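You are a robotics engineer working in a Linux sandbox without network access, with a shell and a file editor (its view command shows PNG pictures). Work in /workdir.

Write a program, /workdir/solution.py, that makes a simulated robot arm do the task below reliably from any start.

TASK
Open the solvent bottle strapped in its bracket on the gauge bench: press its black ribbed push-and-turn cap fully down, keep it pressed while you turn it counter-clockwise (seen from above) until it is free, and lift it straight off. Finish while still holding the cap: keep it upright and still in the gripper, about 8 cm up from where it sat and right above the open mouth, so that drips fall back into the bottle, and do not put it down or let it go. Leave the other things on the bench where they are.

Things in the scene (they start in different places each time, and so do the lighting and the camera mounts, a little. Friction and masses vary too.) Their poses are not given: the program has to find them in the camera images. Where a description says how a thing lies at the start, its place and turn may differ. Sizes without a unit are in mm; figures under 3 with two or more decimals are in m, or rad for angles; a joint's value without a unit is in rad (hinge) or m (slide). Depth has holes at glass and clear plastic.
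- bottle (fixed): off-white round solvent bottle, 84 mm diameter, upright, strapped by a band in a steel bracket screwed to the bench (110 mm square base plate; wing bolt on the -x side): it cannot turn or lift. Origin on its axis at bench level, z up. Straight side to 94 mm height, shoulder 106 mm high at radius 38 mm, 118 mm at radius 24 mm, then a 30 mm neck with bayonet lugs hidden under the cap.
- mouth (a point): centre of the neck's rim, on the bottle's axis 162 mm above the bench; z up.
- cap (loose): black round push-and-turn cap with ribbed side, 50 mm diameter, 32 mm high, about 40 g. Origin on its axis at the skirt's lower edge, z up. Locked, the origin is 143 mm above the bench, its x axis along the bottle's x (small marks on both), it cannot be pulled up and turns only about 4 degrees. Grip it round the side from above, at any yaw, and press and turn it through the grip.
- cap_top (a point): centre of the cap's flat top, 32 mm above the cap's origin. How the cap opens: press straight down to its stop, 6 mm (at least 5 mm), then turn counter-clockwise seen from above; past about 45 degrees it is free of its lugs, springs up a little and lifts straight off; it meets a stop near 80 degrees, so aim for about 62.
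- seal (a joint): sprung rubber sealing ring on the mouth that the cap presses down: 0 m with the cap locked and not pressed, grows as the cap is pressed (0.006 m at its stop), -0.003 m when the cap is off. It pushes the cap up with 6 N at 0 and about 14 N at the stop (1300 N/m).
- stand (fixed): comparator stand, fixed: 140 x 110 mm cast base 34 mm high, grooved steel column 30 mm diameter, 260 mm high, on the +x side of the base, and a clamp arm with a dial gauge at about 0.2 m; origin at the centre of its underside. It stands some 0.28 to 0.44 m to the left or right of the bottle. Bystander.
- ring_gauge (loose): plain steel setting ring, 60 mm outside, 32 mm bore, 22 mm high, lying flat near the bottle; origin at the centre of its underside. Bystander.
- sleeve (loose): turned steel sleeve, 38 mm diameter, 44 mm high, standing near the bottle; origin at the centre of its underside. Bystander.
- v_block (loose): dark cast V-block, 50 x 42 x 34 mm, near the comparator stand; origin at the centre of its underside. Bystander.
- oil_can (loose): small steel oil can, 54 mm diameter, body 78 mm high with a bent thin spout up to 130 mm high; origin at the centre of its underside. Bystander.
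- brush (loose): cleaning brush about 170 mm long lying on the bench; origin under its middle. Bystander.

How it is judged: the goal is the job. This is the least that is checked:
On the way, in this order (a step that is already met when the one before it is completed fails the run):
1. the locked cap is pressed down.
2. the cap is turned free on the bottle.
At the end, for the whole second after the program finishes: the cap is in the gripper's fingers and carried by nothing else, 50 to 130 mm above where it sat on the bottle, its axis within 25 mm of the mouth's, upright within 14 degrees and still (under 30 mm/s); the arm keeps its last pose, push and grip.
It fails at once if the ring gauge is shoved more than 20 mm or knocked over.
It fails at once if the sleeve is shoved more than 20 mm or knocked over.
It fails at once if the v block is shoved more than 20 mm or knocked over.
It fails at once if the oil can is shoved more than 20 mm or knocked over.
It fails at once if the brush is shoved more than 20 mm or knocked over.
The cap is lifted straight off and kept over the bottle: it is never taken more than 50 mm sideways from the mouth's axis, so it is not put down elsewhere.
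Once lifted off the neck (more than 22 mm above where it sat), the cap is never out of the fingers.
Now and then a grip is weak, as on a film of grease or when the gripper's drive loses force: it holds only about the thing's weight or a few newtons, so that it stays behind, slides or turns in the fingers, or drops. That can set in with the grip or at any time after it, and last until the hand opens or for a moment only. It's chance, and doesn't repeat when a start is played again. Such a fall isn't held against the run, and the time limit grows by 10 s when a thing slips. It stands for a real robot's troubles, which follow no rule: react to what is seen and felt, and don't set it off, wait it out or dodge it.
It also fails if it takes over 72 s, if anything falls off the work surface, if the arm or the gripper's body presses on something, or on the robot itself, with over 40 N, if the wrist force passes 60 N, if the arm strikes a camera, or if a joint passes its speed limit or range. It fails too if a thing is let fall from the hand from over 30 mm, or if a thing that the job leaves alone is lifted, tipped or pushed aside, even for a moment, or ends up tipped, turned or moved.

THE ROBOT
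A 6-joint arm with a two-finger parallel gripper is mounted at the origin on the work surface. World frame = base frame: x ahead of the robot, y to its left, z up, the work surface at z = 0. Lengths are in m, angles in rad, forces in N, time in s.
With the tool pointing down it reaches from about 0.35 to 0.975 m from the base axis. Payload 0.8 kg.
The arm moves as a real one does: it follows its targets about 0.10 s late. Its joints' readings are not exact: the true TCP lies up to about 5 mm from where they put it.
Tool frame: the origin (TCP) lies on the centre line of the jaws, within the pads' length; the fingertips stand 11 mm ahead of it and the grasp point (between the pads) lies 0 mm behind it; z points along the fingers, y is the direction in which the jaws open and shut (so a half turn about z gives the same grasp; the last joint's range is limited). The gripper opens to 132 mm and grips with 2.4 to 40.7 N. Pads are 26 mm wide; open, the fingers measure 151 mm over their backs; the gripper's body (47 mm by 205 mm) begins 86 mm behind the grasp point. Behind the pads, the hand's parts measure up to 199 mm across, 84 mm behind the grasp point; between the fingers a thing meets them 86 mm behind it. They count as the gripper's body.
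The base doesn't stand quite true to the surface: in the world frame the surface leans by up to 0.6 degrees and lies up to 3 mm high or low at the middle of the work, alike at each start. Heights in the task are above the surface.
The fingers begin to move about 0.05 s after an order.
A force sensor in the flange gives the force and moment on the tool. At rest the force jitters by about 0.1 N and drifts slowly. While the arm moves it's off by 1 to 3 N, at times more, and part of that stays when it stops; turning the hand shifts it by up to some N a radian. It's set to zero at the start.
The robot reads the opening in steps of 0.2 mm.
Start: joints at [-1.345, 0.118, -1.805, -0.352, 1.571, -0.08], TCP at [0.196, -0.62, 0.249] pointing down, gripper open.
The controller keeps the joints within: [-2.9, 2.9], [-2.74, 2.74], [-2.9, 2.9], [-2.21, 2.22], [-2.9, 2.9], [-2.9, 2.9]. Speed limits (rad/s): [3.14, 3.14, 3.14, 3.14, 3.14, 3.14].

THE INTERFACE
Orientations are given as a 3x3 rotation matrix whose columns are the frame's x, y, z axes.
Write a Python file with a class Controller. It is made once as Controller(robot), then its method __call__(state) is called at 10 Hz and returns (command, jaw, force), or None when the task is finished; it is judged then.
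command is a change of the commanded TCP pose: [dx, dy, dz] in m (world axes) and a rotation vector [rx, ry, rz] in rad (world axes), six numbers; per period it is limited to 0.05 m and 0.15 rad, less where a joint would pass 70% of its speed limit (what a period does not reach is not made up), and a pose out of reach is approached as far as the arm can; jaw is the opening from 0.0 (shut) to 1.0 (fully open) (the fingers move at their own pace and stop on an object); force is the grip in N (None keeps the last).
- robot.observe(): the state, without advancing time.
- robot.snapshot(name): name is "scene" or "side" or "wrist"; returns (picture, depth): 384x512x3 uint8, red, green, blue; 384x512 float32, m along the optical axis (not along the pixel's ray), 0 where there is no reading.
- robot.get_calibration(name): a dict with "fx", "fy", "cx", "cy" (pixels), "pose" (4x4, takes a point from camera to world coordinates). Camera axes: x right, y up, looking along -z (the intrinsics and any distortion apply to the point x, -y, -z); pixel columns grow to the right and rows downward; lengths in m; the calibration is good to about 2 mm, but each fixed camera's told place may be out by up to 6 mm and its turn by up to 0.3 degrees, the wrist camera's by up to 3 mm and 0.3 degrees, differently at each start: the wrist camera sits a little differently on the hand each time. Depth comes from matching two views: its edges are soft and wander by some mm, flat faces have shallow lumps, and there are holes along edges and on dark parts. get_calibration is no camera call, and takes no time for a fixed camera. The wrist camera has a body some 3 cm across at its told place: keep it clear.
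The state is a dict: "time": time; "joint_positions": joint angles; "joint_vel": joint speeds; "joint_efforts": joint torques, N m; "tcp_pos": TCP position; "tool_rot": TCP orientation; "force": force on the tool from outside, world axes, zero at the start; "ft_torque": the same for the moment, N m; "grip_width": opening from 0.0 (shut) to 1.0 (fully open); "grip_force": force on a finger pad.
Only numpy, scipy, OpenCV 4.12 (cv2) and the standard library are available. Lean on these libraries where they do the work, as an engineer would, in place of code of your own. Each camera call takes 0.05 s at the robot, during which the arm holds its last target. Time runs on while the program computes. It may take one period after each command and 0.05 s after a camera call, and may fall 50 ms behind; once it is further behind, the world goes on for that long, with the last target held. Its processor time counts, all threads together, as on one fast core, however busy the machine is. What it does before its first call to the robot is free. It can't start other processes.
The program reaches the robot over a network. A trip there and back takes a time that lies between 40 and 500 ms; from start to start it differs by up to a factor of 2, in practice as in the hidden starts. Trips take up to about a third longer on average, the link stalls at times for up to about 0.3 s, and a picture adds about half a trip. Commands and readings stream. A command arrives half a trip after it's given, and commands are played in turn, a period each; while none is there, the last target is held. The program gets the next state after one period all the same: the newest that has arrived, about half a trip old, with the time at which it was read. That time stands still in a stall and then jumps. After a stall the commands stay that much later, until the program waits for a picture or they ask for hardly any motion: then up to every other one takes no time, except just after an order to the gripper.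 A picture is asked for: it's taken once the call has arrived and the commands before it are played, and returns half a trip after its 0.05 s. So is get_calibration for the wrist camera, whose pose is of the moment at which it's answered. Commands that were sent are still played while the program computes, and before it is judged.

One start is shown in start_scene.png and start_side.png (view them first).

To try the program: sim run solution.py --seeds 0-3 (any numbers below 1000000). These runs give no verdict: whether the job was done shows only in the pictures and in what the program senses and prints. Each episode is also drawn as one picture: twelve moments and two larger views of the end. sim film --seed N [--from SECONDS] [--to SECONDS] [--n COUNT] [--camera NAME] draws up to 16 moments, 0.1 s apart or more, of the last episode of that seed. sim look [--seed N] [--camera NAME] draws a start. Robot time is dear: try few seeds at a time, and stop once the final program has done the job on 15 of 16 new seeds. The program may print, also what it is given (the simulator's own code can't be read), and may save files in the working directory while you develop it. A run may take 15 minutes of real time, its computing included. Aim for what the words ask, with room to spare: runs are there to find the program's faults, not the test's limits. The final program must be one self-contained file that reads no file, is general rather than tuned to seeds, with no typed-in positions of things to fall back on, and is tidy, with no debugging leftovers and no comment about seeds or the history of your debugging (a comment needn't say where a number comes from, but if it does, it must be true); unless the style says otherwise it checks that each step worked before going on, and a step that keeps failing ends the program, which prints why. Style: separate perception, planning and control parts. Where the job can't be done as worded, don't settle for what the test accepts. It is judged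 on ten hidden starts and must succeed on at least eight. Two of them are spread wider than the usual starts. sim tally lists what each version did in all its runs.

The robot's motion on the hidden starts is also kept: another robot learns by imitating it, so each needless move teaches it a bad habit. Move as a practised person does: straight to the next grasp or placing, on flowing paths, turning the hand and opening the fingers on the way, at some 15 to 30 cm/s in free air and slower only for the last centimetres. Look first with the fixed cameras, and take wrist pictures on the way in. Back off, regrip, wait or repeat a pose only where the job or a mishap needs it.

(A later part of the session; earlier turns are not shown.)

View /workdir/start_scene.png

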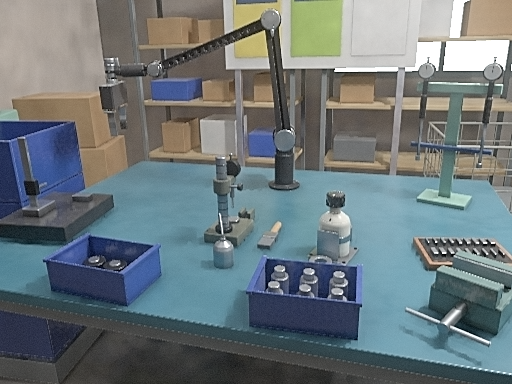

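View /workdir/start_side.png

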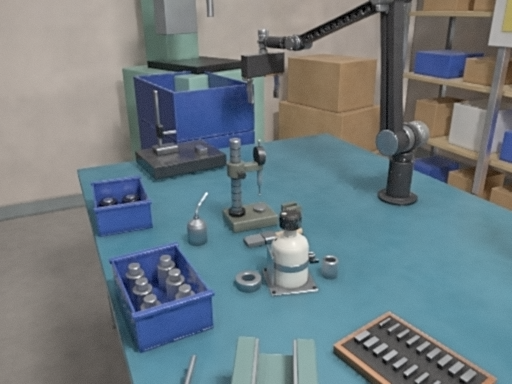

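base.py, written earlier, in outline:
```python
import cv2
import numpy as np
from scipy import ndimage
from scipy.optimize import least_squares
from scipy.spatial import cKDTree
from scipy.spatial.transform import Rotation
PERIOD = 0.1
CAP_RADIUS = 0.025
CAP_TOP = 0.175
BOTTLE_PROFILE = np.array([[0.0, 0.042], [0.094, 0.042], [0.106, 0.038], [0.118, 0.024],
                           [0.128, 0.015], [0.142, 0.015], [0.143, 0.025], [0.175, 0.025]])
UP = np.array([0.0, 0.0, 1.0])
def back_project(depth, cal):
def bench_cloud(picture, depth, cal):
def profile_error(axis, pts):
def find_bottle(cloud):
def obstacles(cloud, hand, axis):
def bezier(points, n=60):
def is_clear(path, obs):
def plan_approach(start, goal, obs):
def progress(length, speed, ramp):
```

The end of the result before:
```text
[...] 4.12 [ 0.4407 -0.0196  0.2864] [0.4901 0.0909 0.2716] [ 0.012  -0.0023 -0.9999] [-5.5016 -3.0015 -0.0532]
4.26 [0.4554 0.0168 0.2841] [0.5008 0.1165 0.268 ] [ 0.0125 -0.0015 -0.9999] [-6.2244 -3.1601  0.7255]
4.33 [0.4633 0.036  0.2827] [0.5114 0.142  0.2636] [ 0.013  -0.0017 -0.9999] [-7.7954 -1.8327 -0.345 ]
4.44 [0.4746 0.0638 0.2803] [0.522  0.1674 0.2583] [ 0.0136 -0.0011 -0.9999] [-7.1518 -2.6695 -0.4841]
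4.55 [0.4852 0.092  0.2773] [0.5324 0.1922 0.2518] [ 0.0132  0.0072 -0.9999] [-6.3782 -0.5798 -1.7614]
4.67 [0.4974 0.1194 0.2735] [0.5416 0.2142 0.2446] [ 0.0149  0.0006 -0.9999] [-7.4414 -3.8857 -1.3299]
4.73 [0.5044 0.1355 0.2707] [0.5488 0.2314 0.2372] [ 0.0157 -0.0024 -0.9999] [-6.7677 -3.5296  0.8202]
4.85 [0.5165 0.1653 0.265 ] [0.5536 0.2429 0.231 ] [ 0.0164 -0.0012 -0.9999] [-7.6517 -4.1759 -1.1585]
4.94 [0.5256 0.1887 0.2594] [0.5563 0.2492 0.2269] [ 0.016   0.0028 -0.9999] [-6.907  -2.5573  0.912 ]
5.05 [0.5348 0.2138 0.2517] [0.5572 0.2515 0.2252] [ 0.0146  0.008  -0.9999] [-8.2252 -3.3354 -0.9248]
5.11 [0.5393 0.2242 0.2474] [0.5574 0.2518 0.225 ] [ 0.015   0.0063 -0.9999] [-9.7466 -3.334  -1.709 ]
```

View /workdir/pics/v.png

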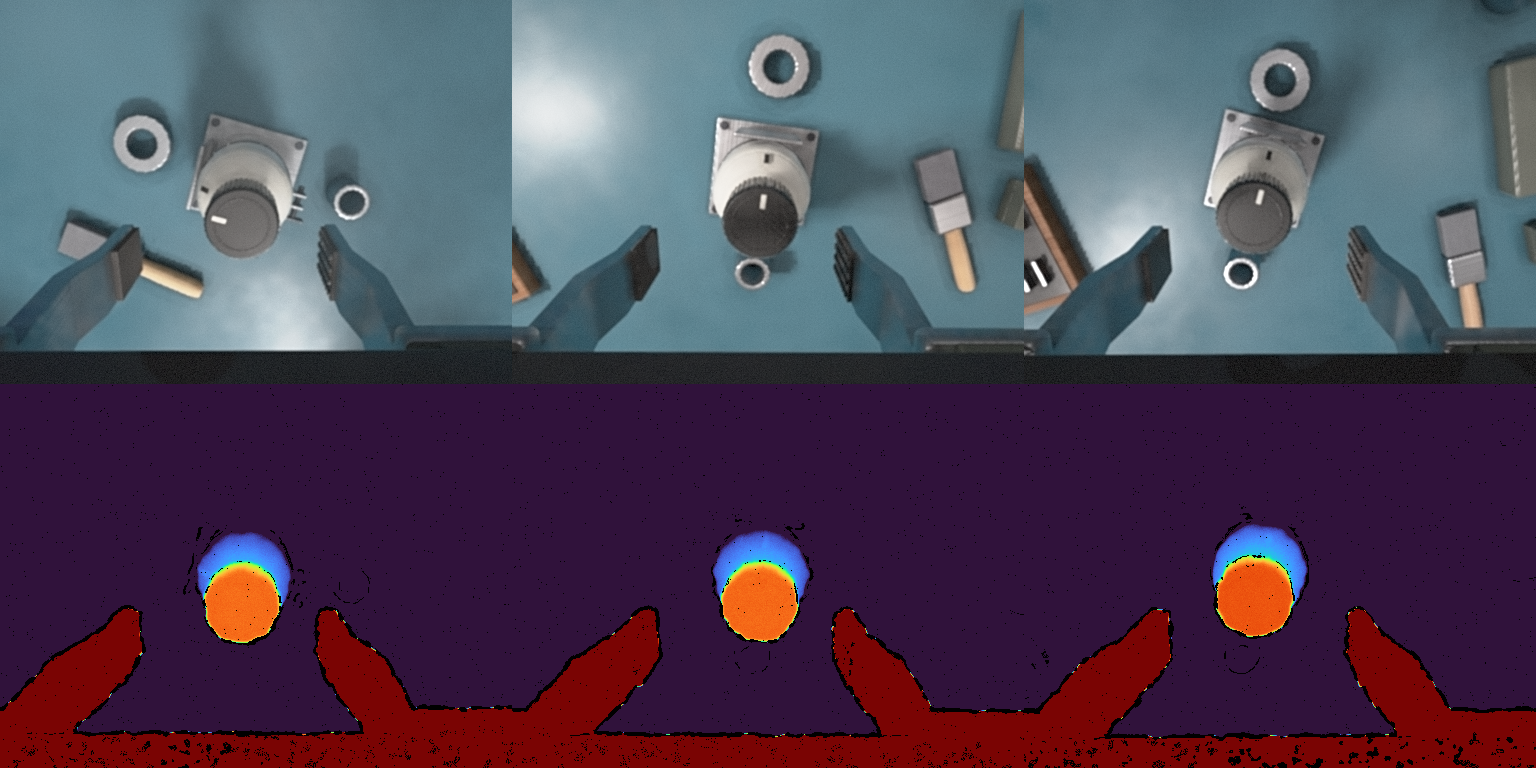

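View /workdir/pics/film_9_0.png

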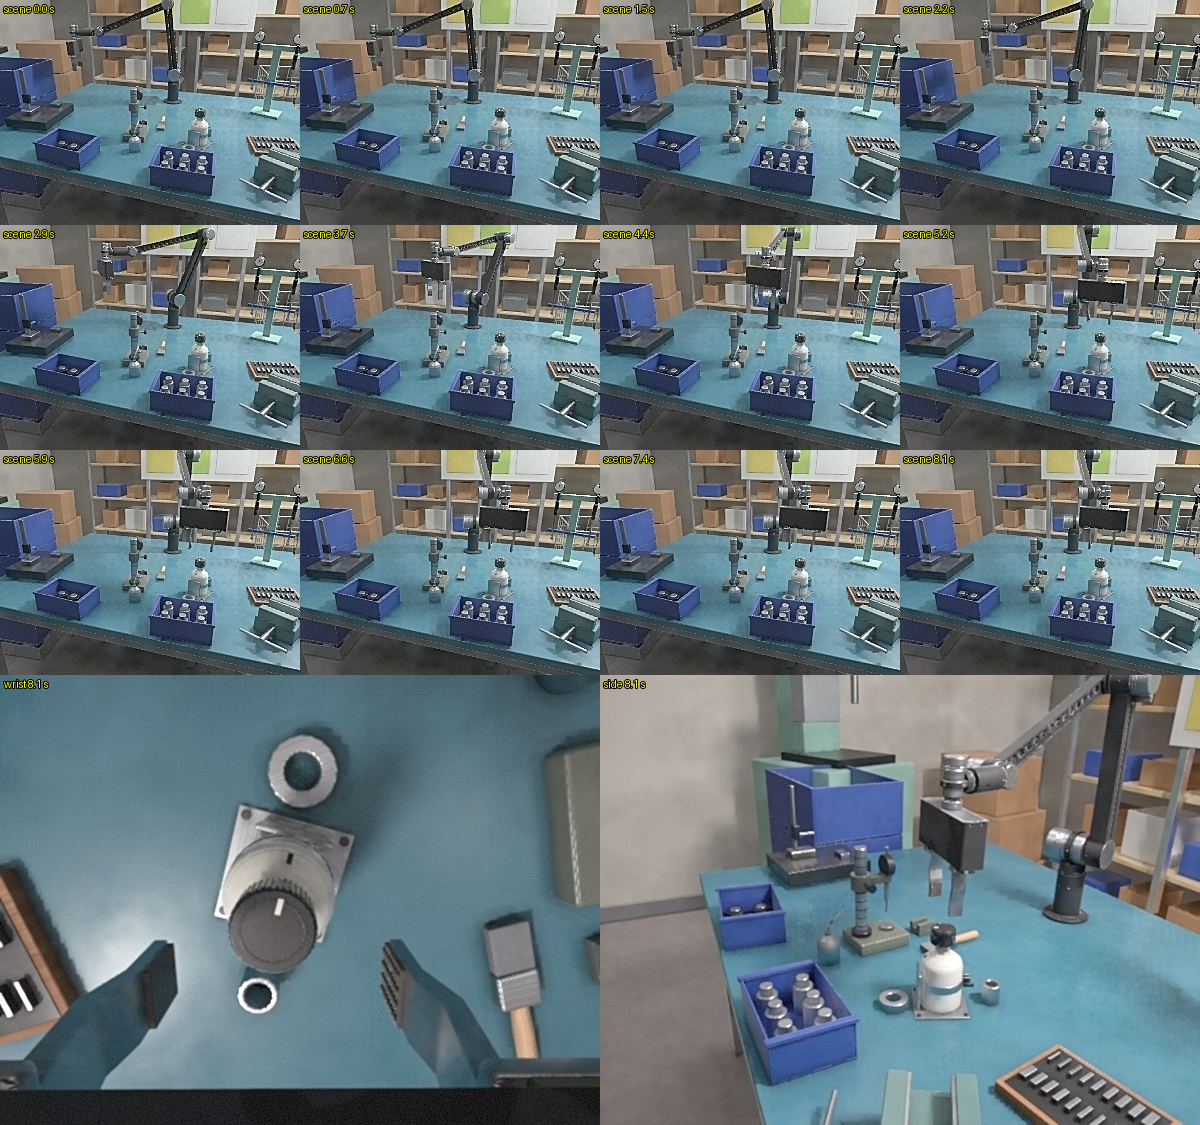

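```bash
cd /workdir; cat > t.py <<'E'
from base import *
import pickle,glob
np.set_printoptions(precision=4,suppress=True,linewidth=200)
rows=[]
for f in sorted(glob.glob('data/p*.pkl')):
  d=pickle.load(open(f,'rb'))
  for (im,dep),a,cal,b in d['shots']:
    T=np.eye(4);T[:3,:3]=b['tool_rot'];T[:3,3]=b['tcp_pos'];H=np.linalg.inv(T)@cal['pose']
    Pt=back_project(dep,dict(cal,pose=H))
    F=Pt[(dep>0)&(Pt[...,2]>-.05)&(Pt[...,2]<.025)&(abs(Pt[...,0])<.04)]
    o=[]
    for s in(-1,1):
        G=F[(F[:,1]*s>0.02)&(F[:,2]>-.012)&(F[:,2]<.005)]
        o.append([*np.percentile(G[:,0],[3,97]),np.percentile(G[:,1]*s,10),np.median(G[:,1]*s),np.percentile(F[F[:,1]*s>.02,2],99.5)])
    print(f,b['grip_width']*66,np.array(o).ravel()*1000)
    P=back_project(dep,cal)
    m=(dep>0)&(np.hypot(*(P[...,:2]-d['axis']).T).T<.04)&(abs(P[...,2]-.175)<.015)
    z=np.median(P[m,2]); 
    for tol in (.002,.003,.005):
        mm=ndimage.binary_fill_holes(ndimage.binary_closing(m&(abs(P[...,2]-z)<tol)))
        rays=back_project(np.ones_like(dep),cal)-cal['pose'][:3,3]
        Q=cal['pose'][:3,3]+rays*((z-cal['pose'][2,3])/rays[...,2:])
        e=Q[mm&~ndimage.binary_erosion(mm)][:,:2]
        r=least_squares(lambda c:np.hypot(*(e-c[:2]).T)-c[2],np.r_[e.mean(0),.025],loss='cauchy',f_scale=.001).x
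        print('    ',tol,z,r,d['axis'])
  vis=np.zeros((400,1000,3),np.uint8)
  vis[((F[:,2]+.055)*4000).astype(int),((F[:,1]+.09)*4000).astype(int).clip(0,720)]=255
  G=F[F[:,1]>0]; vis[((G[:,2]+.055)*4000).astype(int),(G[:,0]*4000+860).astype(int).clip(0,999),2]=255
  G=F[F[:,1]<0]; vis[((G[:,2]+.055)*4000).astype(int),(G[:,0]*4000+860).astype(int).clip(0,999),1]=255
  vis[220,:,0]=255;vis[:,360,0]=255;vis[:,860,0]=255
  t=np.linspace(0,6.28,40); W=np.c_[r[0]+.025*np.cos(t),r[1]+.025*np.sin(t),t*0+z]
  L=(W-cal['pose'][:3,3])@cal['pose'][:3,:3]; u=cal['cx']+cal['fx']*L[:,0]/-L[:,2]; v=cal['cy']-cal['fy']*L[:,1]/-L[:,2]
  c=cv2.resize(im[170:270,190:290,::-1],None,fx=4,fy=4,interpolation=cv2.INTER_CUBIC)
  for a,b in zip(u,v): cv2.circle(c,(int((a-190+.5)*4),int((b-170+.5)*4)),1,(0,0,255))
  rows.append(np.hstack([vis,c]))
cv2.imwrite('pics/v.png',np.vstack(rows))
E
python3 t.py
```

View /workdir/pics/v.png

```text
data/p425.pkl 44.92927308447936 [-20.3785  12.7104  48.763   49.6959  17.7345 -24.1853  12.3506  40.4208  41.3684  16.3258]
     0.002 0.17551984523291958 [ 0.4243 -0.1812  0.0226] [ 0.425 -0.178]
     0.003 0.17551984523291958 [ 0.4244 -0.1812  0.0229] [ 0.425 -0.178]
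     0.005 0.17551984523291958 [ 0.4244 -0.1814  0.0232] [ 0.425 -0.178]
data/p425.pkl 44.92927308447936 [-21.3059  12.4829  48.6202  49.688   17.1601 -20.3721  12.4041  40.521   41.2942  17.3815]
     0.002 0.1777720672985617 [ 0.4249 -0.1793  0.0226] [ 0.425 -0.178]
     0.003 0.1777720672985617 [ 0.425  -0.1793  0.0228] [ 0.425 -0.178]
     0.005 0.1777720672985617 [ 0.4251 -0.1795  0.0232] [ 0.425 -0.178]
data/p532.pkl 44.92927308447936 [-13.8293  11.8553  46.2519  46.886   16.136  -19.0265  11.1042  42.7358  43.9093  17.9567]
     0.002 0.178368316944897 [0.5326 0.1879 0.0227] [0.5325 0.1929]
     0.003 0.178368316944897 [0.5327 0.1878 0.023 ] [0.5325 0.1929]
     0.005 0.178368316944897 [0.5329 0.1878 0.0233] [0.5325 0.1929]
data/p532.pkl 44.92927308447936 [-16.8551  11.5566  46.293   46.8131  15.4951 -19.2999  11.4959  42.9421  44.0101  18.5677]
     0.002 0.17818296312212625 [0.5318 0.1861 0.0226] [0.5325 0.1929]
     0.003 0.17818296312212625 [0.532  0.1861 0.0228] [0.5325 0.1929]
     0.005 0.17818296312212625 [0.5321 0.186  0.0232] [0.5325 0.1929]
data/p557.pkl 44.92927308447936 [-19.151   11.803   45.6878  46.3706  17.9699 -22.9041  12.4165  43.2886  44.2733  16.2094]
     0.002 0.1811314137726068 [0.5648 0.2542 0.0226] [0.5574 0.2518]
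     0.003 0.1811314137726068 [0.5649 0.2542 0.0229] [0.5574 0.2518]
     0.005 0.1811314137726068 [0.5651 0.2541 0.0232] [0.5574 0.2518]
data/p557.pkl 44.92927308447936 [-17.2183  12.0583  45.7337  46.4536  17.5449 -19.0589  12.6289  43.3897  44.6567  17.9024]
     0.002 0.18111548572632252 [0.5627 0.2541 0.0226] [0.5574 0.2518]
     0.003 0.18111548572632252 [0.5628 0.2541 0.0228] [0.5574 0.2518]
     0.005 0.18111548572632252 [0.563  0.2541 0.0231] [0.5574 0.2518]
```

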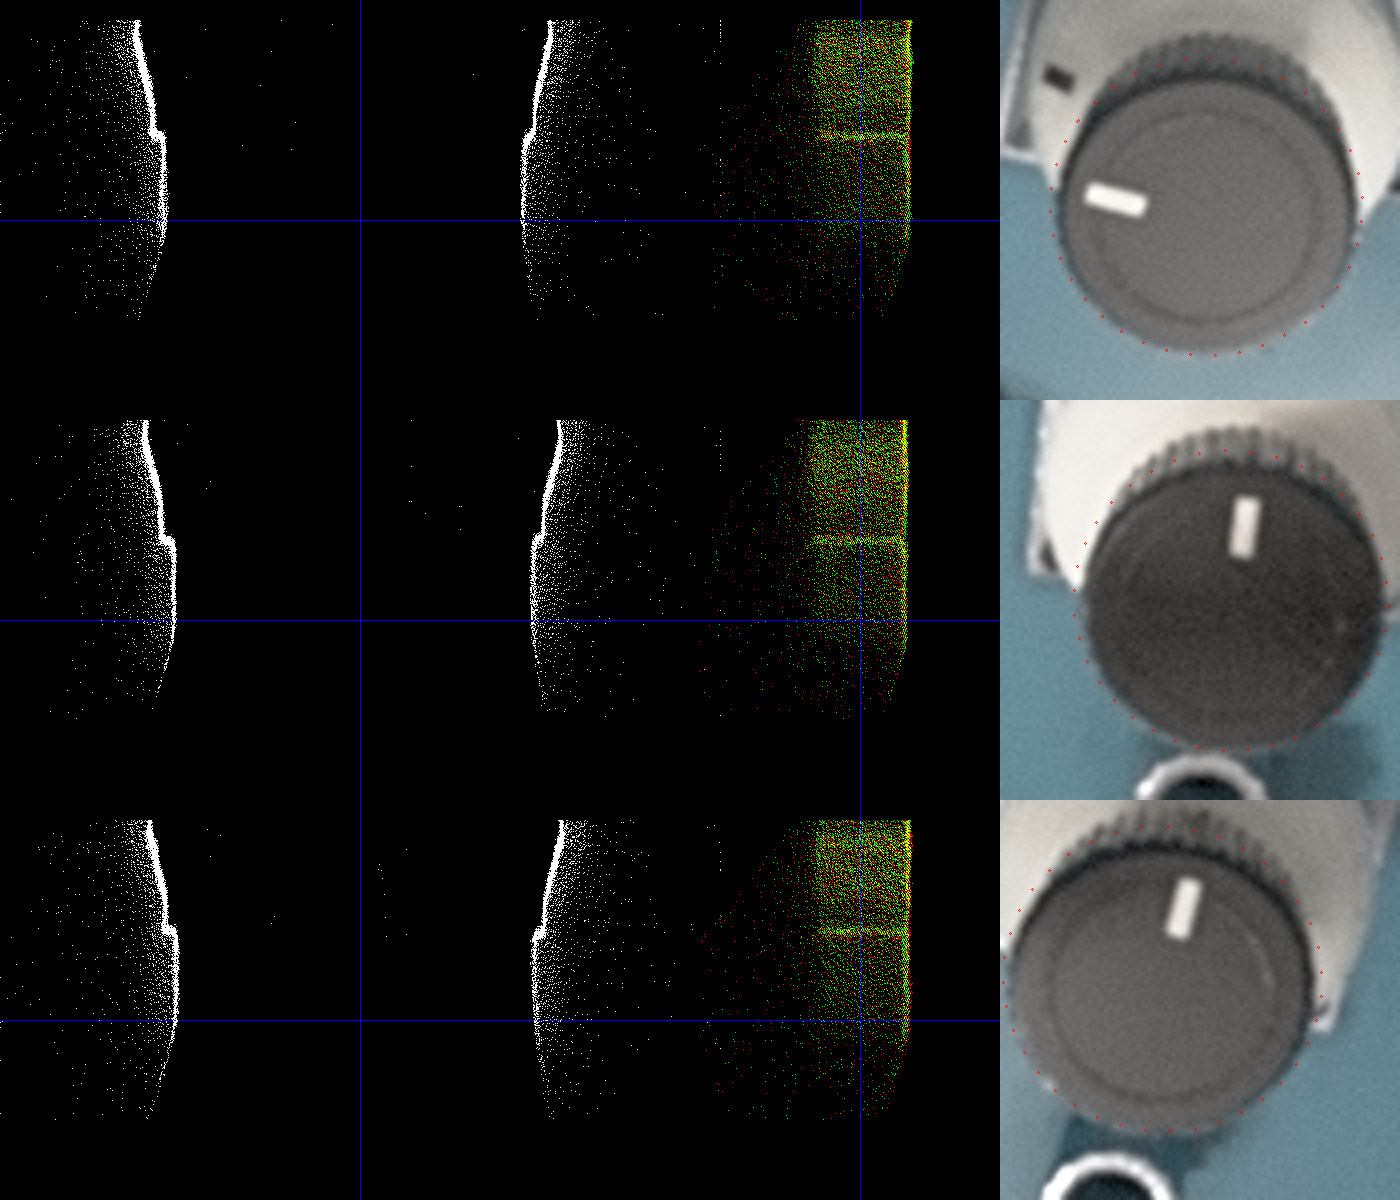

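```bash
cd /workdir; cp base.py probe.py; cat >> probe.py <<'E'
import pickle,os
def pose(st):
    T=np.eye(4);T[:3,:3]=st['tool_rot'];T[:3,3]=st['tcp_pos'];return T
def mount_error(dep,cal):
    P=back_project(dep,cal)[dep>0]
    P=P[(P[:,2]>-.014)&(P[:,2]<-.002)&(abs(P[:,0])<.02)]
    a,b=P[P[:,1]>.02],P[P[:,1]<-.02]
    return np.array([np.percentile(P[:,0],97)-.0123,(np.median(a[:,1])+np.median(b[:,1]))/2,0])
def find_cap(dep,cal,axis):
    P=back_project(dep,cal)
    m=(dep>0)&(np.linalg.norm(P[...,:2]-axis,axis=2)<.04)&(abs(P[...,2]-.175)<.015)
    z=np.median(P[m,2])
    mm=ndimage.binary_fill_holes(ndimage.binary_closing(m&(abs(P[...,2]-z)<.002)))
    rays=back_project(np.ones_like(dep),cal)-cal['pose'][:3,3]
    Q=cal['pose'][:3,3]+rays*((z-cal['pose'][2,3])/rays[...,2:])
    e=Q[mm&~ndimage.binary_erosion(mm)][:,:2]
    r=least_squares(lambda c:np.hypot(*(e-c[:2]).T)-c[2],np.r_[e.mean(0),.025],loss='cauchy',f_scale=.001).x
    return np.r_[r[:2],z]
class Controller:
    def __init__(s, robot):
        s.r=robot; s.g=s.run(); s.log=[]; s.ph='';s.pos=np.zeros(3);s.yaw=0
    def __call__(s, st):
        s.st=st; s.log.append(dict(st,cmd=s.pos.copy(),ph=s.ph,yaw=s.yaw))
        return next(s.g,None)
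    def go(s,p,yaw):
        c=np.r_[p-s.pos,0,0,yaw-s.yaw]; s.pos,s.yaw=p,yaw
        return c,s.jaw,40
    def line(s,p,yaw,T):
        p0,y0=s.pos,s.yaw
        for f in progress(T*.6,1,T*.4): yield s.go(p0+f*(p-p0),y0+f*(yaw-y0))
    def wait(s,n):
        for i in range(n): yield s.go(s.pos,s.yaw)
    def run(s):
        hand=s.st['tcp_pos']; s.jaw=.68
        C=np.vstack([bench_cloud(*s.r.snapshot(n),s.r.get_calibration(n)) for n in('scene','side')])
        cal0=s.r.get_calibration('wrist'); st0=s.r.observe(); H=np.linalg.inv(pose(st0))@cal0['pose']
        axis=find_bottle(C)[0][4]
        s.pos=np.array([.196,-.62,.249]); y0=s.yaw=np.arctan2(st0['tool_rot'][1,0],st0['tool_rot'][0,0])
        path=plan_approach(s.pos,np.r_[axis,.225],obstacles(C,hand,axis))
        arc=np.r_[0,np.cumsum(np.linalg.norm(np.diff(path,axis=0),axis=1))]
        y1=np.arctan2(axis[1],axis[0])-.54
        for f in progress(arc[-1],.28,.7):
            yield s.go(np.array([np.interp(f*arc[-1],arc,c) for c in path.T]),y0+f*(y1-y0))
        shots=[]
        im=s.r.snapshot('wrist'); a=s.r.observe(); shots.append((im,a))
        e=mount_error(im[1],dict(cal0,pose=H)); H[:3,3]-=e
        cap=find_cap(im[1],dict(cal0,pose=pose(a)@H),axis); print(e,cap)
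        s.ph='desc'
        yield from s.line(cap-.018*UP,s.yaw,1.0)
        yield from s.wait(6)
        s.ph='close'; s.jaw=0
        yield from s.wait(16)
        im=s.r.snapshot('wrist'); a=s.r.observe(); shots.append((im,a))
        s.ph='press'; f0=s.st['force']
        for i in range(30):
            if s.st['force'][2]-f0[2]>17: break
            yield s.go(s.pos-.0007*UP,s.yaw)
        s.ph='hold'
        yield from s.wait(12)
        s.ph='turn'
        yield from s.line(s.pos,s.yaw+np.radians(63),1.6)
        yield from s.wait(10)
        im=s.r.snapshot('wrist'); a=s.r.observe(); shots.append((im,a))
        s.ph='lift'
        yield from s.line(np.r_[s.pos[:2],cap[2]],s.yaw,1.6)
        if s.st['force'][2]-f0[2]>-10:
            yield from s.line(np.r_[s.pos[:2],cap[2]+.062],s.yaw,1.)
        yield from s.wait(8)
        im=s.r.snapshot('wrist'); a=s.r.observe(); shots.append((im,a))
        pickle.dump(dict(shots=shots,cal=cal0,H=H,cap=cap,log=s.log),open(f'/workdir/data/q{int(axis[0]*1000)}.pkl','wb'))
E
cat > show.py <<'E'
import pickle,sys,numpy as np
from base import *
np.set_printoptions(precision=1,suppress=True,linewidth=200,floatmode='fixed')
d=pickle.load(open(sys.argv[1],'rb')); f0=None
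for l in d['log']:
    if not l['ph']: continue
    if l['ph']=='desc' or f0 is None: f0=l['force'];m0=l['ft_torque']
for l in d['log']:
    if not l['ph']: continue
    R=l['tool_rot']
    print(f"{l['time']:5.2f} {l['ph']:6}",(l['cmd']-d['cap'])*1e3,(l['tcp_pos']-d['cap'])*1e3,f"yaw {np.degrees(l['yaw']):.1f} {np.degrees(np.arctan2(R[1,0],R[0,0])):.1f}",np.degrees(R[:2,2]),'F',l['force']-f0,'M',(l['ft_torque']-m0)*100,f"w {l['grip_width']*132:.1f} {l['grip_force']:.1f}")
E
sim run probe.py --seeds 0-1; python3 show.py data/q557.pkl
```

```text
seed 0: stopped at 18.62 s: the force at the wrist passed 60 N (18.62 s, 0.12 s of it while the program computed)
  peaks (forces smoothed over 0.04 s; joint_speed as a share of its limit): {'wrist_N': 60.38, 'joint_speed': 0.37}
  printed:
    [-6.20914055e-05 -1.05974798e-03  0.00000000e+00] [0.56469895 0.25306893 0.18115315]
seed 1: stopped at 17.17 s: the force at the wrist passed 60 N (17.17 s, 0.12 s of it while the program computed)
  peaks (forces smoothed over 0.04 s; joint_speed as a share of its limit): {'wrist_N': 60.42, 'joint_speed': 0.37}
  printed:
    [ 2.41530611e-05 -4.19978041e-03  0.00000000e+00] [ 0.42008033 -0.18492446  0.17618259]
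seed 0 drawn, picture: /workdir/pics/film_11_0.png
seed 1 drawn, picture: /workdir/pics/film_11_1.png
2 run
Traceback (most recent call last):
  File "/workdir/show.py", line 4, in <module>
    d=pickle.load(open(sys.argv[1],'rb')); f0=None
                  ~~~~^^^^^^^^^^^^^^^^^^
FileNotFoundError: [Errno 2] No such file or directory: 'data/q557.pkl'
```

View /workdir/pics/film_11_0.png

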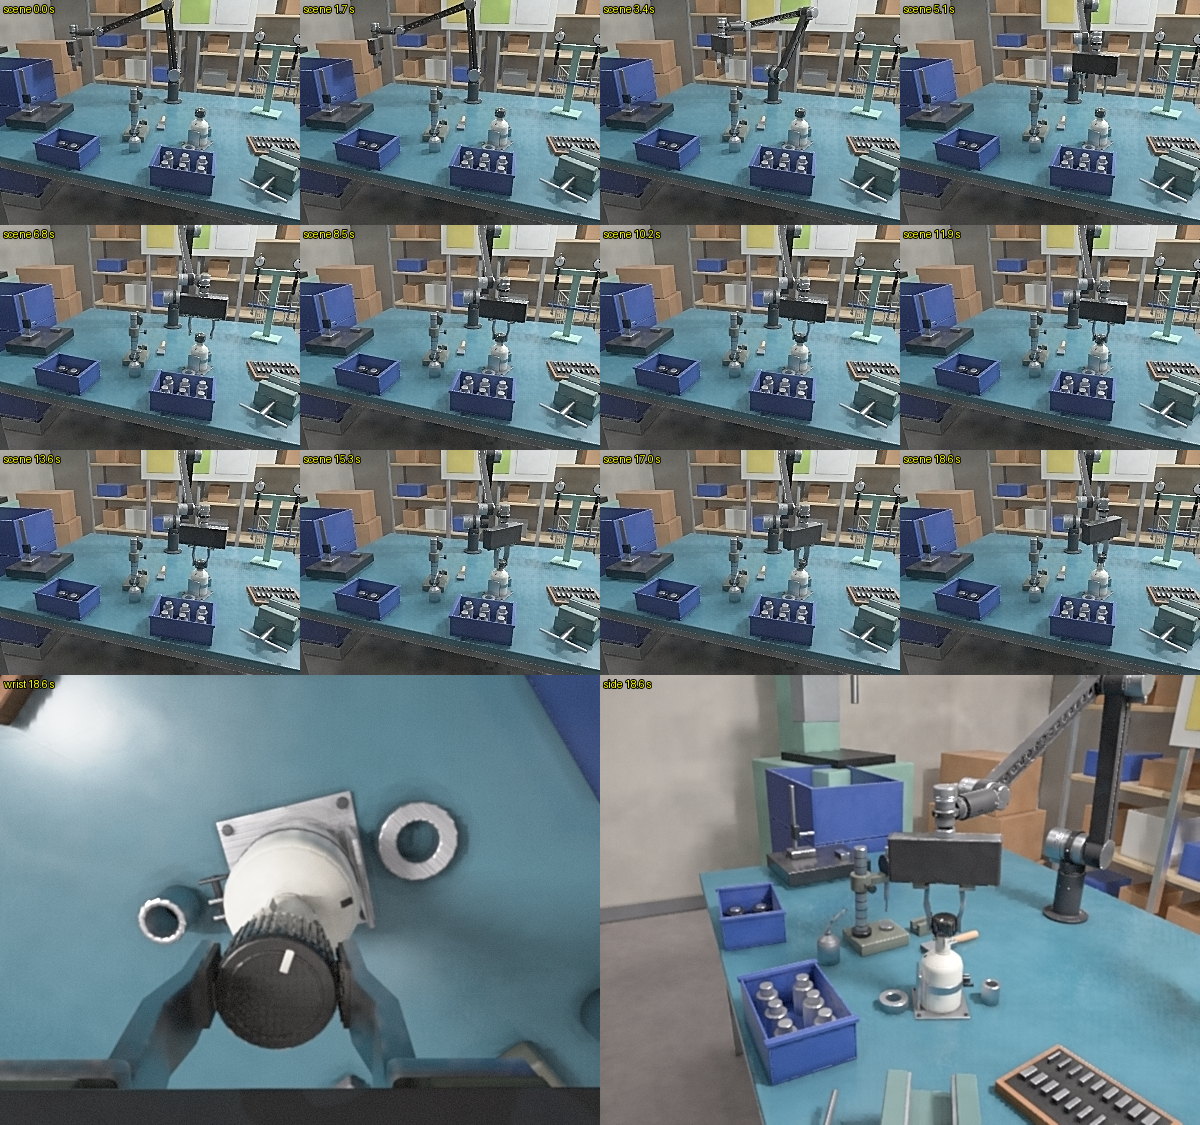

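```bash
cd /workdir; python3 - <<'E'
s=open('probe.py').read()
s=s.replace("        return next(s.g,None)","        if s.ph: pickle.dump(dict(cap=s.cap,log=s.log),open(f'/workdir/data/l{int(s.cap[0]*1000)}.pkl','wb'))\n        return next(s.g,None)")
s=s.replace("s.ph='desc'","s.ph='desc'; s.cap=cap")
open('probe.py','w').write(s)
E
sim run probe.py --seeds 0; python3 show.py data/l56*.pkl
```

```text
seed 0: stopped at 18.52 s: the force at the wrist passed 60 N (18.52 s, 0.07 s of it while the program computed)
  peaks (forces smoothed over 0.04 s; joint_speed as a share of its limit): {'wrist_N': 60.51, 'joint_speed': 0.37}
  printed:
    [ 0.00014911 -0.00106689  0.        ] [0.56448198 0.25308614 0.18115355]
seed 0 drawn, picture: /workdir/pics/film_12_0.png
1 run
 5.84 desc   [-7.1 -1.3 43.5] [-8.1 -0.3 44.4] yaw -6.6 -6.5 [ 0.0 -0.1] F [ 0.1 -0.3 -0.2] M [ 1.1 -0.9  0.1] w 89.9 0.0
 5.91 desc   [-6.7 -1.2 40.3] [-8.1 -0.3 44.3] yaw -6.6 -6.5 [ 0.0 -0.1] F [-0.2 -0.1 -0.2] M [-0.0  0.5 -0.7] w 89.9 0.0
 6.04 desc   [-5.9 -1.1 33.1] [-8.0  0.0 44.3] yaw -6.6 -6.5 [-0.0  0.1] F [-0.1 -0.1 -0.0] M [1.5 0.9 0.1] w 89.9 0.0
 6.14 desc   [-4.8 -0.9 23.2] [-7.7 -0.3 44.2] yaw -6.6 -6.6 [-0.0  0.1] F [-0.4  0.2 -0.3] M [ 1.8 -0.3  0.8] w 89.9 0.0
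 6.23 desc   [-3.6 -0.6 12.9] [-6.8 -0.3 43.8] yaw -6.6 -6.6 [0.1 0.1] F [-0.5 -0.5 -0.0] M [-1.0  0.1 -0.1] w 89.9 0.0
 6.35 desc   [-2.4 -0.4  2.6] [-4.0  0.4 41.6] yaw -6.6 -6.6 [0.4 0.2] F [-0.4 -0.1  0.7] M [ 2.1  0.4 -0.2] w 89.9 0.0
 6.44 desc   [-1.2 -0.2 -7.3] [-1.3  1.0 36.7] yaw -6.6 -6.6 [0.7 0.3] F [-0.4  0.1  0.3] M [ 2.6 -3.2 -0.1] w 89.9 0.0
 6.52 desc   [ -0.4  -0.1 -14.4] [-1.9  0.6 27.1] yaw -6.6 -6.6 [0.4 0.2] F [-1.7 -1.2 -0.7] M [ 0.3 -0.2 -0.1] w 89.9 0.0
 6.59 desc   [ -0.0  -0.0 -17.6] [-2.6  0.1 16.8] yaw -6.6 -6.7 [0.1 0.1] F [-0.8 -0.7 -0.9] M [ 0.2  1.1 -1.0] w 89.9 0.0
 6.74 desc   [  0.0   0.0 -18.0] [-1.3  0.2  0.6] yaw -6.6 -6.7 [0.1 0.1] F [-0.6 -0.3  0.7] M [1.9 1.4 0.8] w 89.9 0.0
 6.84 desc   [  0.0   0.0 -18.0] [-1.3 -0.0 -9.4] yaw -6.6 -6.6 [-0.1 -0.0] F [ 0.1 -0.5  0.0] M [-0.9  1.1  0.4] w 89.9 0.0
 6.93 desc   [  0.0   0.0 -18.0] [ -0.9  -0.0 -15.0] yaw -6.6 -6.6 [-0.1 -0.0] F [-0.3  0.0  0.6] M [ 0.7 -0.2 -0.1] w 89.9 0.0
 7.02 desc   [  0.0   0.0 -18.0] [ -0.4   0.2 -17.0] yaw -6.6 -6.6 [-0.0  0.0] F [-0.6 -0.3 -0.2] M [0.1 1.4 0.9] w 89.9 0.0
 7.12 desc   [  0.0   0.0 -18.0] [ -0.0   0.3 -17.1] yaw -6.6 -6.6 [0.0 0.0] F [-0.7 -0.0  0.4] M [ 0.9  0.8 -0.3] w 89.9 0.0
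 7.19 desc   [  0.0   0.0 -18.0] [  0.1   0.3 -17.0] yaw -6.6 -6.6 [0.1 0.0] F [-0.3  0.1  0.4] M [ 1.0  0.5 -0.2] w 89.9 0.0
 7.33 desc   [  0.0   0.0 -18.0] [  0.0   0.3 -17.1] yaw -6.6 -6.6 [0.1 0.0] F [0.0 0.0 0.0] M [0.0 0.0 0.0] w 89.9 0.0
 7.44 close  [  0.0   0.0 -18.0] [ -0.0   0.3 -17.1] yaw -6.6 -6.6 [0.0 0.0] F [-0.4 -0.1 -0.3] M [ 0.4  0.3 -0.2] w 89.9 0.0
 7.54 close  [  0.0   0.0 -18.0] [  0.1   0.3 -17.0] yaw -6.6 -6.6 [0.1 0.0] F [ 0.2  0.3 -0.1] M [ 0.3 -0.2 -1.3] w 89.9 0.0
 7.64 close  [  0.0   0.0 -18.0] [ -0.1   0.2 -17.2] yaw -6.6 -6.6 [0.0 0.0] F [ 0.2  0.0 -0.1] M [ 1.4 -2.1 -0.5] w 89.9 0.0
 7.73 close  [  0.0   0.0 -18.0] [ -0.6   0.1 -17.8] yaw -6.6 -6.6 [-0.0 -0.0] F [ 0.1  0.4 -0.3] M [ 1.1 -1.8 -0.3] w 82.7 0.0
 7.84 close  [  0.0   0.0 -18.0] [ -0.4   0.1 -17.7] yaw -6.6 -6.6 [0.0 0.0] F [ 0.4  0.1 -0.0] M [ 1.0 -2.5 -0.9] w 62.6 0.0
 7.94 close  [  0.0   0.0 -18.0] [ -0.5   0.1 -17.8] yaw -6.6 -6.6 [-0.0  0.0] F [ 0.3  0.2 -0.1] M [ 2.2 -0.6 -0.5] w 49.6 40.0
 8.04 close  [  0.0   0.0 -18.0] [ -0.5   0.1 -17.7] yaw -6.6 -6.6 [-0.0  0.0] F [ 0.2  0.3 -0.2] M [ 1.8 -2.9  0.7] w 49.6 40.0
 8.12 close  [  0.0   0.0 -18.0] [ -0.5   0.1 -17.7] yaw -6.6 -6.6 [-0.0  0.0] F [ 0.3  0.2 -0.2] M [ 2.2 -3.3 -1.1] w 49.6 40.0
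 8.22 close  [  0.0   0.0 -18.0] [ -0.5   0.1 -17.8] yaw -6.6 -6.6 [-0.0  0.0] F [ 0.4 -0.0 -0.0] M [ 1.8 -2.8 -0.6] w 49.6 40.0
 8.34 close  [  0.0   0.0 -18.0] [ -0.5   0.1 -17.7] yaw -6.6 -6.6 [-0.0  0.0] F [0.2 0.2 0.2] M [ 1.2 -2.1 -0.6] w 49.6 40.0
 8.44 close  [  0.0   0.0 -18.0] [ -0.5   0.1 -17.7] yaw -6.6 -6.6 [-0.0  0.0] F [ 0.1  0.2 -0.1] M [ 2.4 -2.4 -1.3] w 49.6 40.0
 8.53 close  [  0.0   0.0 -18.0] [ -0.5   0.1 -17.7] yaw -6.6 -6.6 [-0.0  0.0] F [ 0.1  0.1 -0.0] M [ 2.2 -2.7 -0.7] w 49.6 40.0
 8.60 close  [  0.0   0.0 -18.0] [ -0.5   0.1 -17.8] yaw -6.6 -6.6 [-0.0  0.0] F [0.3 0.1 0.0] M [ 1.9 -2.5 -0.4] w 49.6 40.0
 8.72 close  [  0.0   0.0 -18.0] [ -0.5   0.1 -17.8] yaw -6.6 -6.6 [-0.0  0.0] F [-0.5 -0.2  1.0] M [-3.8 14.2 -0.5] w 49.6 40.0
 8.82 close  [  0.0   0.0 -18.0] [ -0.5   0.1 -17.8] yaw -6.6 -6.6 [-0.0  0.0] F [-0.8 -0.3  1.1] M [-6.3 17.8  0.1] w 49.6 40.0
 8.94 close  [  0.0   0.0 -18.0] [ -0.5   0.1 -17.8] yaw -6.6 -6.6 [-0.0  0.0] F [-0.6 -0.4  1.1] M [-6.3 18.1 -0.4] w 49.6 40.0
 9.53 press  [  0.0   0.0 -18.7] [ -0.5   0.1 -17.8] yaw -6.6 -6.6 [-0.0  0.0] F [-0.7 -0.4  1.1] M [-6.1 18.1 -0.8] w 49.6 40.0
 9.63 press  [  0.0   0.0 -19.4] [ -0.5   0.1 -17.8] yaw -6.6 -6.6 [-0.0  0.0] F [-0.8 -0.3  1.1] M [-5.7 18.2  0.0] w 49.6 40.0
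 9.73 press  [  0.0   0.0 -20.1] [ -0.5   0.1 -17.8] yaw -6.6 -6.6 [-0.0  0.0] F [-0.9 -0.3  1.1] M [-4.8 18.7 -0.1] w 49.6 40.0
 9.82 press  [  0.0   0.0 -20.8] [ -0.5   0.1 -17.8] yaw -6.6 -6.6 [-0.0 -0.0] F [-1.9 -1.1  2.6] M [-14.5  43.2   0.3] w 49.6 40.0
 9.93 press  [  0.0   0.0 -21.5] [ -0.5   0.1 -17.8] yaw -6.6 -6.6 [-0.0 -0.0] F [-3.2 -1.6  4.2] M [-24.8  68.6  -0.5] w 49.6 40.0
10.03 press  [  0.0   0.0 -22.2] [  0.2   0.4 -17.8] yaw -6.6 -6.6 [0.1 0.0] F [-3.7 -1.2  4.6] M [-25.3  71.1   0.8] w 49.6 40.0
10.13 press  [  0.0   0.0 -22.9] [  0.3   0.5 -18.1] yaw -6.6 -6.5 [0.1 0.1] F [-3.7 -1.4  5.6] M [-26.0  78.8  -0.4] w 49.6 40.0
10.22 press  [  0.0   0.0 -23.6] [  0.3   0.5 -18.5] yaw -6.6 -6.5 [0.1 0.1] F [-4.9 -1.7  6.5] M [-31.4  89.8   1.0] w 49.6 40.0
10.28 press  [  0.0   0.0 -24.3] [  0.3   0.5 -18.8] yaw -6.6 -6.5 [0.1 0.1] F [-4.7 -2.2  6.7] M [-35.2  95.2   0.2] w 49.6 40.0
10.37 press  [  0.0   0.0 -25.0] [  0.3   0.5 -19.2] yaw -6.6 -6.5 [0.2 0.1] F [-5.5 -2.5  7.5] M [-38.1 106.0   0.5] w 49.6 40.0
10.53 press  [  0.0   0.0 -25.7] [  0.5   0.6 -19.8] yaw -6.6 -6.3 [0.2 0.1] F [-6.2 -2.3  8.4] M [-42.7 125.7   0.7] w 49.6 40.0
10.62 press  [  0.0   0.0 -26.4] [  0.5   0.6 -20.3] yaw -6.6 -6.3 [0.2 0.1] F [-6.7 -2.6  9.2] M [-45.8 134.6   0.7] w 49.6 40.0
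10.72 press  [  0.0   0.0 -27.1] [  0.5   0.6 -20.7] yaw -6.6 -6.3 [0.2 0.1] F [-7.3 -2.9 10.3] M [-50.7 145.6   1.9] w 49.6 40.0
10.82 press  [  0.0   0.0 -27.8] [  0.5   0.6 -21.2] yaw -6.6 -6.3 [0.2 0.1] F [-8.2 -3.2 10.5] M [-54.3 157.5   0.8] w 49.6 40.0
10.92 press  [  0.0   0.0 -28.5] [  0.5   0.6 -21.6] yaw -6.6 -6.3 [0.2 0.1] F [-8.4 -3.2 11.1] M [-58.8 168.8   1.5] w 49.6 40.0
11.03 press  [  0.0   0.0 -29.2] [  0.5   0.6 -22.2] yaw -6.6 -6.3 [0.2 0.1] F [-9.2 -3.6 11.6] M [-64.4 181.9   1.6] w 49.6 40.0
11.13 press  [  0.0   0.0 -29.9] [  0.6   0.6 -22.6] yaw -6.6 -6.3 [0.3 0.1] F [-10.1  -4.2  12.1] M [-69.4 194.6   1.3] w 49.6 40.0
11.21 press  [  0.0   0.0 -30.6] [  0.6   0.6 -23.0] yaw -6.6 -6.3 [0.3 0.1] F [-10.7  -3.7  12.2] M [-71.4 204.9   0.8] w 49.6 40.0
11.33 press  [  0.0   0.0 -31.3] [  0.6   0.6 -23.6] yaw -6.6 -6.3 [0.3 0.1] F [-11.8  -4.4  13.1] M [-78.8 220.5   1.8] w 49.6 40.0
11.43 press  [  0.0   0.0 -32.0] [  0.6   0.6 -24.0] yaw -6.6 -6.3 [0.3 0.1] F [-12.4  -4.3  14.2] M [-84.4 239.0   1.8] w 49.6 40.0
11.53 press  [  0.0   0.0 -32.7] [  0.6   0.6 -24.0] yaw -6.6 -6.3 [0.3 0.1] F [-14.6  -5.3  16.7] M [-98.1 279.4   1.7] w 49.6 40.0
11.60 press  [  0.0   0.0 -33.4] [  0.6   0.6 -24.0] yaw -6.6 -6.3 [0.3 0.1] F [-15.8  -5.6  17.7] M [-106.3  302.7    2.5] w 49.6 40.0
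11.73 press  [  0.0   0.0 -34.1] [  0.7   0.6 -24.1] yaw -6.6 -6.3 [0.4 0.1] F [-17.5  -6.5  20.1] M [-123.1  346.3    1.6] w 49.6 40.0
11.83 hold   [  0.0   0.0 -34.1] [  0.7   0.6 -24.1] yaw -6.6 -6.3 [0.4 0.0] F [-19.5  -7.1  21.9] M [-134.6  381.1    1.7] w 49.6 40.0
11.89 hold   [  0.0   0.0 -34.1] [  0.7   0.6 -24.1] yaw -6.6 -6.3 [0.4 0.1] F [-19.9  -7.7  22.8] M [-141.1  398.6    1.0] w 49.6 40.0
12.03 hold   [  0.0   0.0 -34.1] [  0.7   0.6 -24.1] yaw -6.6 -6.3 [0.5 0.1] F [-20.2  -7.7  22.6] M [-142.2  399.8    1.1] w 49.6 40.0
12.12 hold   [  0.0   0.0 -34.1] [  0.7   0.6 -24.1] yaw -6.6 -6.3 [0.5 0.1] F [-20.2  -7.6  22.9] M [-142.5  402.4    1.2] w 49.6 40.0
12.19 hold   [  0.0   0.0 -34.1] [  0.7   0.6 -24.1] yaw -6.6 -6.3 [0.5 0.1] F [-20.3  -7.4  22.8] M [-142.5  402.6    1.2] w 49.6 40.0
12.32 hold   [  0.0   0.0 -34.1] [  0.7   0.6 -24.1] yaw -6.6 -6.3 [0.5 0.1] F [-20.3  -7.4  22.7] M [-141.9  402.9    1.2] w 49.6 40.0
12.43 hold   [  0.0   0.0 -34.1] [  0.7   0.6 -24.1] yaw -6.6 -6.3 [0.5 0.1] F [-20.4  -7.3  22.9] M [-143.8  402.7    1.8] w 49.6 40.0
12.53 hold   [  0.0   0.0 -34.1] [  0.7   0.6 -24.1] yaw -6.6 -6.3 [0.5 0.1] F [-20.3  -7.4  22.7] M [-141.9  402.1    1.0] w 49.6 40.0
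12.60 hold   [  0.0   0.0 -34.1] [  0.7   0.6 -24.1] yaw -6.6 -6.3 [0.5 0.1] F [-20.0  -7.4  22.9] M [-142.4  402.2    1.5] w 49.6 40.0
12.73 hold   [  0.0   0.0 -34.1] [  0.7   0.6 -24.1] yaw -6.6 -6.3 [0.5 0.1] F [-20.5  -7.3  22.8] M [-141.8  401.9    1.7] w 49.6 40.0
12.83 hold   [  0.0   0.0 -34.1] [  0.7   0.7 -24.1] yaw -6.6 -6.3 [0.5 0.1] F [-20.2  -7.4  22.9] M [-142.9  402.0    1.1] w 49.6 40.0
12.93 hold   [  0.0   0.0 -34.1] [  0.7   0.6 -24.1] yaw -6.6 -6.3 [0.5 0.1] F [-20.4  -7.2  22.8] M [-143.3  401.3    1.3] w 49.6 40.0
13.00 turn   [  0.0   0.0 -34.1] [  0.7   0.6 -24.1] yaw -6.5 -6.3 [0.5 0.1] F [-20.2  -7.4  22.7] M [-142.7  401.3    1.5] w 49.6 40.0
13.13 turn   [  0.0   0.0 -34.1] [  0.7   0.6 -24.1] yaw -5.7 -6.3 [0.5 0.1] F [-20.3  -7.3  23.0] M [-142.7  402.5    2.1] w 49.6 40.0
13.22 turn   [  0.0   0.0 -34.1] [  0.7   0.6 -24.2] yaw -3.5 -6.3 [0.5 0.1] F [-20.4  -7.6  22.9] M [-142.4  402.3    0.5] w 49.6 40.0
13.32 turn   [  0.0   0.0 -34.1] [  0.7   0.6 -24.1] yaw 0.3 -6.3 [0.5 0.1] F [-20.1  -7.6  22.8] M [-142.1  401.8    0.7] w 49.6 40.0
13.43 turn   [  0.0   0.0 -34.1] [  0.7   0.6 -24.2] yaw 5.5 -6.2 [0.5 0.1] F [-20.6  -7.2  23.0] M [-142.4  402.5   -1.1] w 49.6 40.0
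13.53 turn   [  0.0   0.0 -34.1] [  0.7   0.7 -24.2] yaw 11.7 -5.8 [0.5 0.1] F [-20.1  -6.7  22.7] M [-136.6  394.1  -11.7] w 49.6 40.0
13.63 turn   [  0.0   0.0 -34.1] [  0.9   0.8 -24.1] yaw 18.3 -3.4 [0.6 0.1] F [-19.8  -7.6  21.9] M [-142.0  387.9  -20.3] w 49.6 40.0
13.73 turn   [  0.0   0.0 -34.1] [  1.2   0.8 -24.2] yaw 24.9 0.6 [0.6 0.1] F [-19.3  -7.0  22.7] M [-138.5  378.1  -20.0] w 49.6 40.0
13.82 turn   [  0.0   0.0 -34.1] [  1.2   1.0 -24.2] yaw 31.4 4.9 [0.6 0.2] F [-20.4  -8.9  22.4] M [-138.8  380.6  -22.1] w 49.6 40.0
13.89 turn   [  0.0   0.0 -34.1] [  1.2   1.2 -24.2] yaw 38.0 9.4 [0.6 0.2] F [-20.0  -8.4  22.4] M [-137.3  379.4  -21.1] w 49.6 40.0
14.03 turn   [  0.0   0.0 -34.1] [  1.2   1.6 -24.1] yaw 44.2 18.0 [0.6 0.3] F [-20.9 -10.0  22.4] M [-141.1  372.1  -18.2] w 49.6 40.0
14.13 turn   [  0.0   0.0 -34.1] [  1.1   2.0 -24.1] yaw 49.5 25.0 [0.5 0.4] F [-20.7 -10.2  22.6] M [-142.2  379.8  -21.7] w 49.6 40.0
14.21 turn   [  0.0   0.0 -34.1] [  0.9   2.4 -24.2] yaw 53.2 29.9 [0.5 0.5] F [-20.4 -10.8  23.4] M [-143.8  390.5  -20.5] w 49.6 40.0
14.33 turn   [  0.0   0.0 -34.1] [  0.6   2.8 -24.2] yaw 55.4 38.1 [0.5 0.6] F [-21.1 -12.0  23.6] M [-146.9  392.6  -17.7] w 49.6 40.0
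14.43 turn   [  0.0   0.0 -34.1] [  0.5   3.0 -24.1] yaw 56.3 43.6 [0.5 0.6] F [-21.6 -12.8  22.5] M [-146.0  390.9  -16.9] w 49.6 40.0
14.47 turn   [  0.0   0.0 -34.1] [  0.5   3.0 -24.1] yaw 56.4 45.8 [0.5 0.6] F [-20.6 -12.9  23.7] M [-145.0  391.3  -18.6] w 49.6 40.0
14.62 turn   [  0.0   0.0 -34.1] [  0.2   3.3 -24.2] yaw 56.4 51.9 [0.4 0.7] F [-21.1 -14.3  22.9] M [-148.3  398.5  -16.7] w 49.6 40.0
14.72 turn   [  0.0   0.0 -34.1] [  0.1   3.4 -24.2] yaw 56.4 54.3 [0.4 0.7] F [-21.4 -14.3  22.9] M [-147.0  402.3  -16.1] w 49.6 40.0
14.83 turn   [  0.0   0.0 -34.1] [  0.0   3.4 -24.1] yaw 56.4 55.3 [0.4 0.7] F [-21.5 -14.3  22.7] M [-148.5  401.6  -11.9] w 49.6 40.0
14.93 turn   [  0.0   0.0 -34.1] [  0.0   3.4 -24.2] yaw 56.4 55.4 [0.4 0.7] F [-21.0 -14.4  23.0] M [-148.4  403.3  -16.5] w 49.6 40.0
15.03 turn   [  0.0   0.0 -34.1] [  0.0   3.4 -24.2] yaw 56.4 55.5 [0.4 0.7] F [-21.1 -14.4  23.1] M [-149.5  402.9  -15.9] w 49.6 40.0
15.10 turn   [  0.0   0.0 -34.1] [  0.0   3.4 -24.2] yaw 56.4 55.5 [0.4 0.7] F [-20.9 -14.2  23.1] M [-148.7  402.7  -15.7] w 49.6 40.0
15.18 turn   [  0.0   0.0 -34.1] [  0.0   3.4 -24.1] yaw 56.4 55.5 [0.4 0.7] F [-21.1 -14.3  23.2] M [-149.7  403.4  -16.4] w 49.6 40.0
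15.34 turn   [  0.0   0.0 -34.1] [  0.0   3.4 -24.2] yaw 56.4 55.5 [0.4 0.7] F [-21.2 -14.3  23.0] M [-149.9  401.6  -16.1] w 49.6 40.0
15.42 turn   [  0.0   0.0 -34.1] [  0.0   3.4 -24.1] yaw 56.4 55.5 [0.4 0.7] F [-21.4 -14.4  23.0] M [-149.9  402.9  -15.5] w 49.6 40.0
15.50 turn   [  0.0   0.0 -34.1] [  0.0   3.4 -24.1] yaw 56.4 55.5 [0.4 0.7] F [-20.9 -14.5  22.9] M [-148.9  401.6  -16.6] w 49.6 40.0
16.09 lift   [  0.0   0.0 -34.0] [  0.0   3.4 -24.1] yaw 56.4 55.5 [0.4 0.7] F [-21.0 -14.4  23.2] M [-149.3  401.9  -16.0] w 49.6 40.0
16.17 lift   [  0.0   0.0 -33.6] [  0.0   3.4 -24.1] yaw 56.4 55.5 [0.4 0.7] F [-20.9 -14.4  23.1] M [-149.5  400.7  -16.0] w 49.6 40.0
16.28 lift   [  0.0   0.0 -32.4] [  0.0   3.4 -24.2] yaw 56.4 55.5 [0.4 0.7] F [-21.2 -14.2  22.8] M [-149.0  401.5  -15.5] w 49.6 40.0
16.38 lift   [  0.0   0.0 -30.4] [  0.0   3.4 -24.1] yaw 56.4 55.5 [0.4 0.7] F [-21.1 -14.3  23.1] M [-149.8  402.0  -16.4] w 49.6 40.0
16.49 lift   [  0.0   0.0 -27.5] [  0.0   3.4 -24.2] yaw 56.4 55.5 [0.4 0.7] F [-21.0 -14.4  23.0] M [-147.9  400.4  -16.1] w 49.6 40.0
16.57 lift   [  0.0   0.0 -24.2] [  0.0   3.4 -24.1] yaw 56.4 55.5 [0.4 0.7] F [-20.8 -14.1  23.0] M [-148.4  400.9  -16.8] w 49.6 40.0
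16.70 lift   [  0.0   0.0 -20.6] [  0.0   3.4 -24.1] yaw 56.4 55.5 [0.4 0.7] F [-20.5 -14.0  22.7] M [-145.3  389.8  -16.1] w 49.6 40.0
16.77 lift   [  0.0   0.0 -17.1] [ -0.0   3.4 -24.2] yaw 56.4 55.5 [0.3 0.7] F [-19.1 -13.4  22.3] M [-133.9  360.7  -15.6] w 49.6 40.0
16.89 lift   [  0.0   0.0 -13.5] [ -0.1   3.4 -24.0] yaw 56.4 55.8 [0.3 0.7] F [-10.7 -10.9  16.1] M [-78.8 206.8  -4.2] w 49.6 40.0
16.99 lift   [ 0.0  0.0 -9.9] [ -0.1   3.3 -23.6] yaw 56.4 55.9 [0.2 0.7] F [-4.9 -9.0 11.1] M [-35.2  85.8   3.7] w 49.6 40.0
17.08 lift   [ 0.0  0.0 -6.6] [ -0.2   3.3 -21.6] yaw 56.4 55.9 [0.1 0.7] F [-3.6 -7.9 10.2] M [-22.2  58.0   3.3] w 49.6 40.0
17.16 lift   [ 0.0  0.0 -3.7] [ -0.2   3.3 -19.9] yaw 56.4 56.0 [0.1 0.7] F [-2.4 -6.8  7.7] M [-11.4  24.7   6.7] w 49.6 40.0
17.27 lift   [ 0.0  0.0 -1.7] [ -0.3   3.1 -17.5] yaw 56.4 56.1 [-0.0  0.6] F [ 0.3 -6.9  4.6] M [  2.6 -19.0   8.5] w 49.6 40.0
17.39 lift   [ 0.0  0.0 -0.5] [ -1.8   1.1 -15.9] yaw 56.4 56.7 [-0.4  0.2] F [ 1.2 -7.8  2.5] M [ -4.7 -35.5  10.1] w 49.6 40.0
17.50 lift   [ 0.0  0.0 -0.1] [ -2.6   1.8 -13.1] yaw 56.4 55.9 [-0.6  0.4] F [ 4.4 -5.4 -2.6] M [  37.3 -105.8    5.2] w 49.6 40.0
17.58 lift   [0.0 0.0 0.0] [ -2.8   2.1 -10.6] yaw 56.4 56.6 [-0.6  0.4] F [ 3.7 -5.0 -2.8] M [ 37.1 -89.5   7.2] w 49.6 40.0
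17.65 lift   [0.0 0.0 0.4] [-2.9  2.0 -9.1] yaw 56.4 56.6 [-0.6  0.4] F [ 3.7 -5.2 -3.0] M [ 35.7 -93.4   7.7] w 49.6 40.0
17.79 lift   [0.0 0.0 3.6] [-2.9  1.8 -7.2] yaw 56.4 56.6 [-0.6  0.4] F [ 3.5 -5.1 -2.0] M [ 37.4 -91.3   6.8] w 49.6 40.0
17.88 lift   [ 0.0  0.0 10.7] [-2.9  1.7 -6.7] yaw 56.4 56.6 [-0.6  0.3] F [ 3.5 -5.0 -2.2] M [ 35.6 -90.2   8.4] w 49.6 40.0
17.98 lift   [ 0.0  0.0 20.7] [-3.0  0.8 -6.4] yaw 56.4 56.5 [-0.6  0.1] F [ 1.7 -6.1 -0.6] M [ 14.8 -61.1   7.6] w 49.6 40.0
18.09 lift   [ 0.0  0.0 31.0] [-3.0  0.8 -5.3] yaw 56.4 56.5 [-0.6  0.1] F [ 3.4 -5.8 -1.9] M [ 32.8 -91.3   7.0] w 49.6 40.0
18.19 lift   [ 0.0  0.0 41.3] [-3.4 -1.4 -1.6] yaw 56.4 56.5 [-0.7 -0.5] F [ -2.5 -10.1  -1.5] M [-24.6   8.0   8.6] w 49.6 40.0
18.30 lift   [ 0.0  0.0 51.3] [-5.6 -2.9 -0.6] yaw 56.4 55.5 [-1.2 -0.4] F [ 12.7  -3.3 -17.4] M [  79.3 -252.1   -9.1] w 49.6 40.0
18.38 lift   [ 0.0  0.0 58.4] [-5.8 -2.8  0.2] yaw 56.4 55.3 [-1.5 -0.3] F [ 24.4   2.3 -30.7] M [ 178.5 -505.0  -13.2] w 49.6 40.0
```

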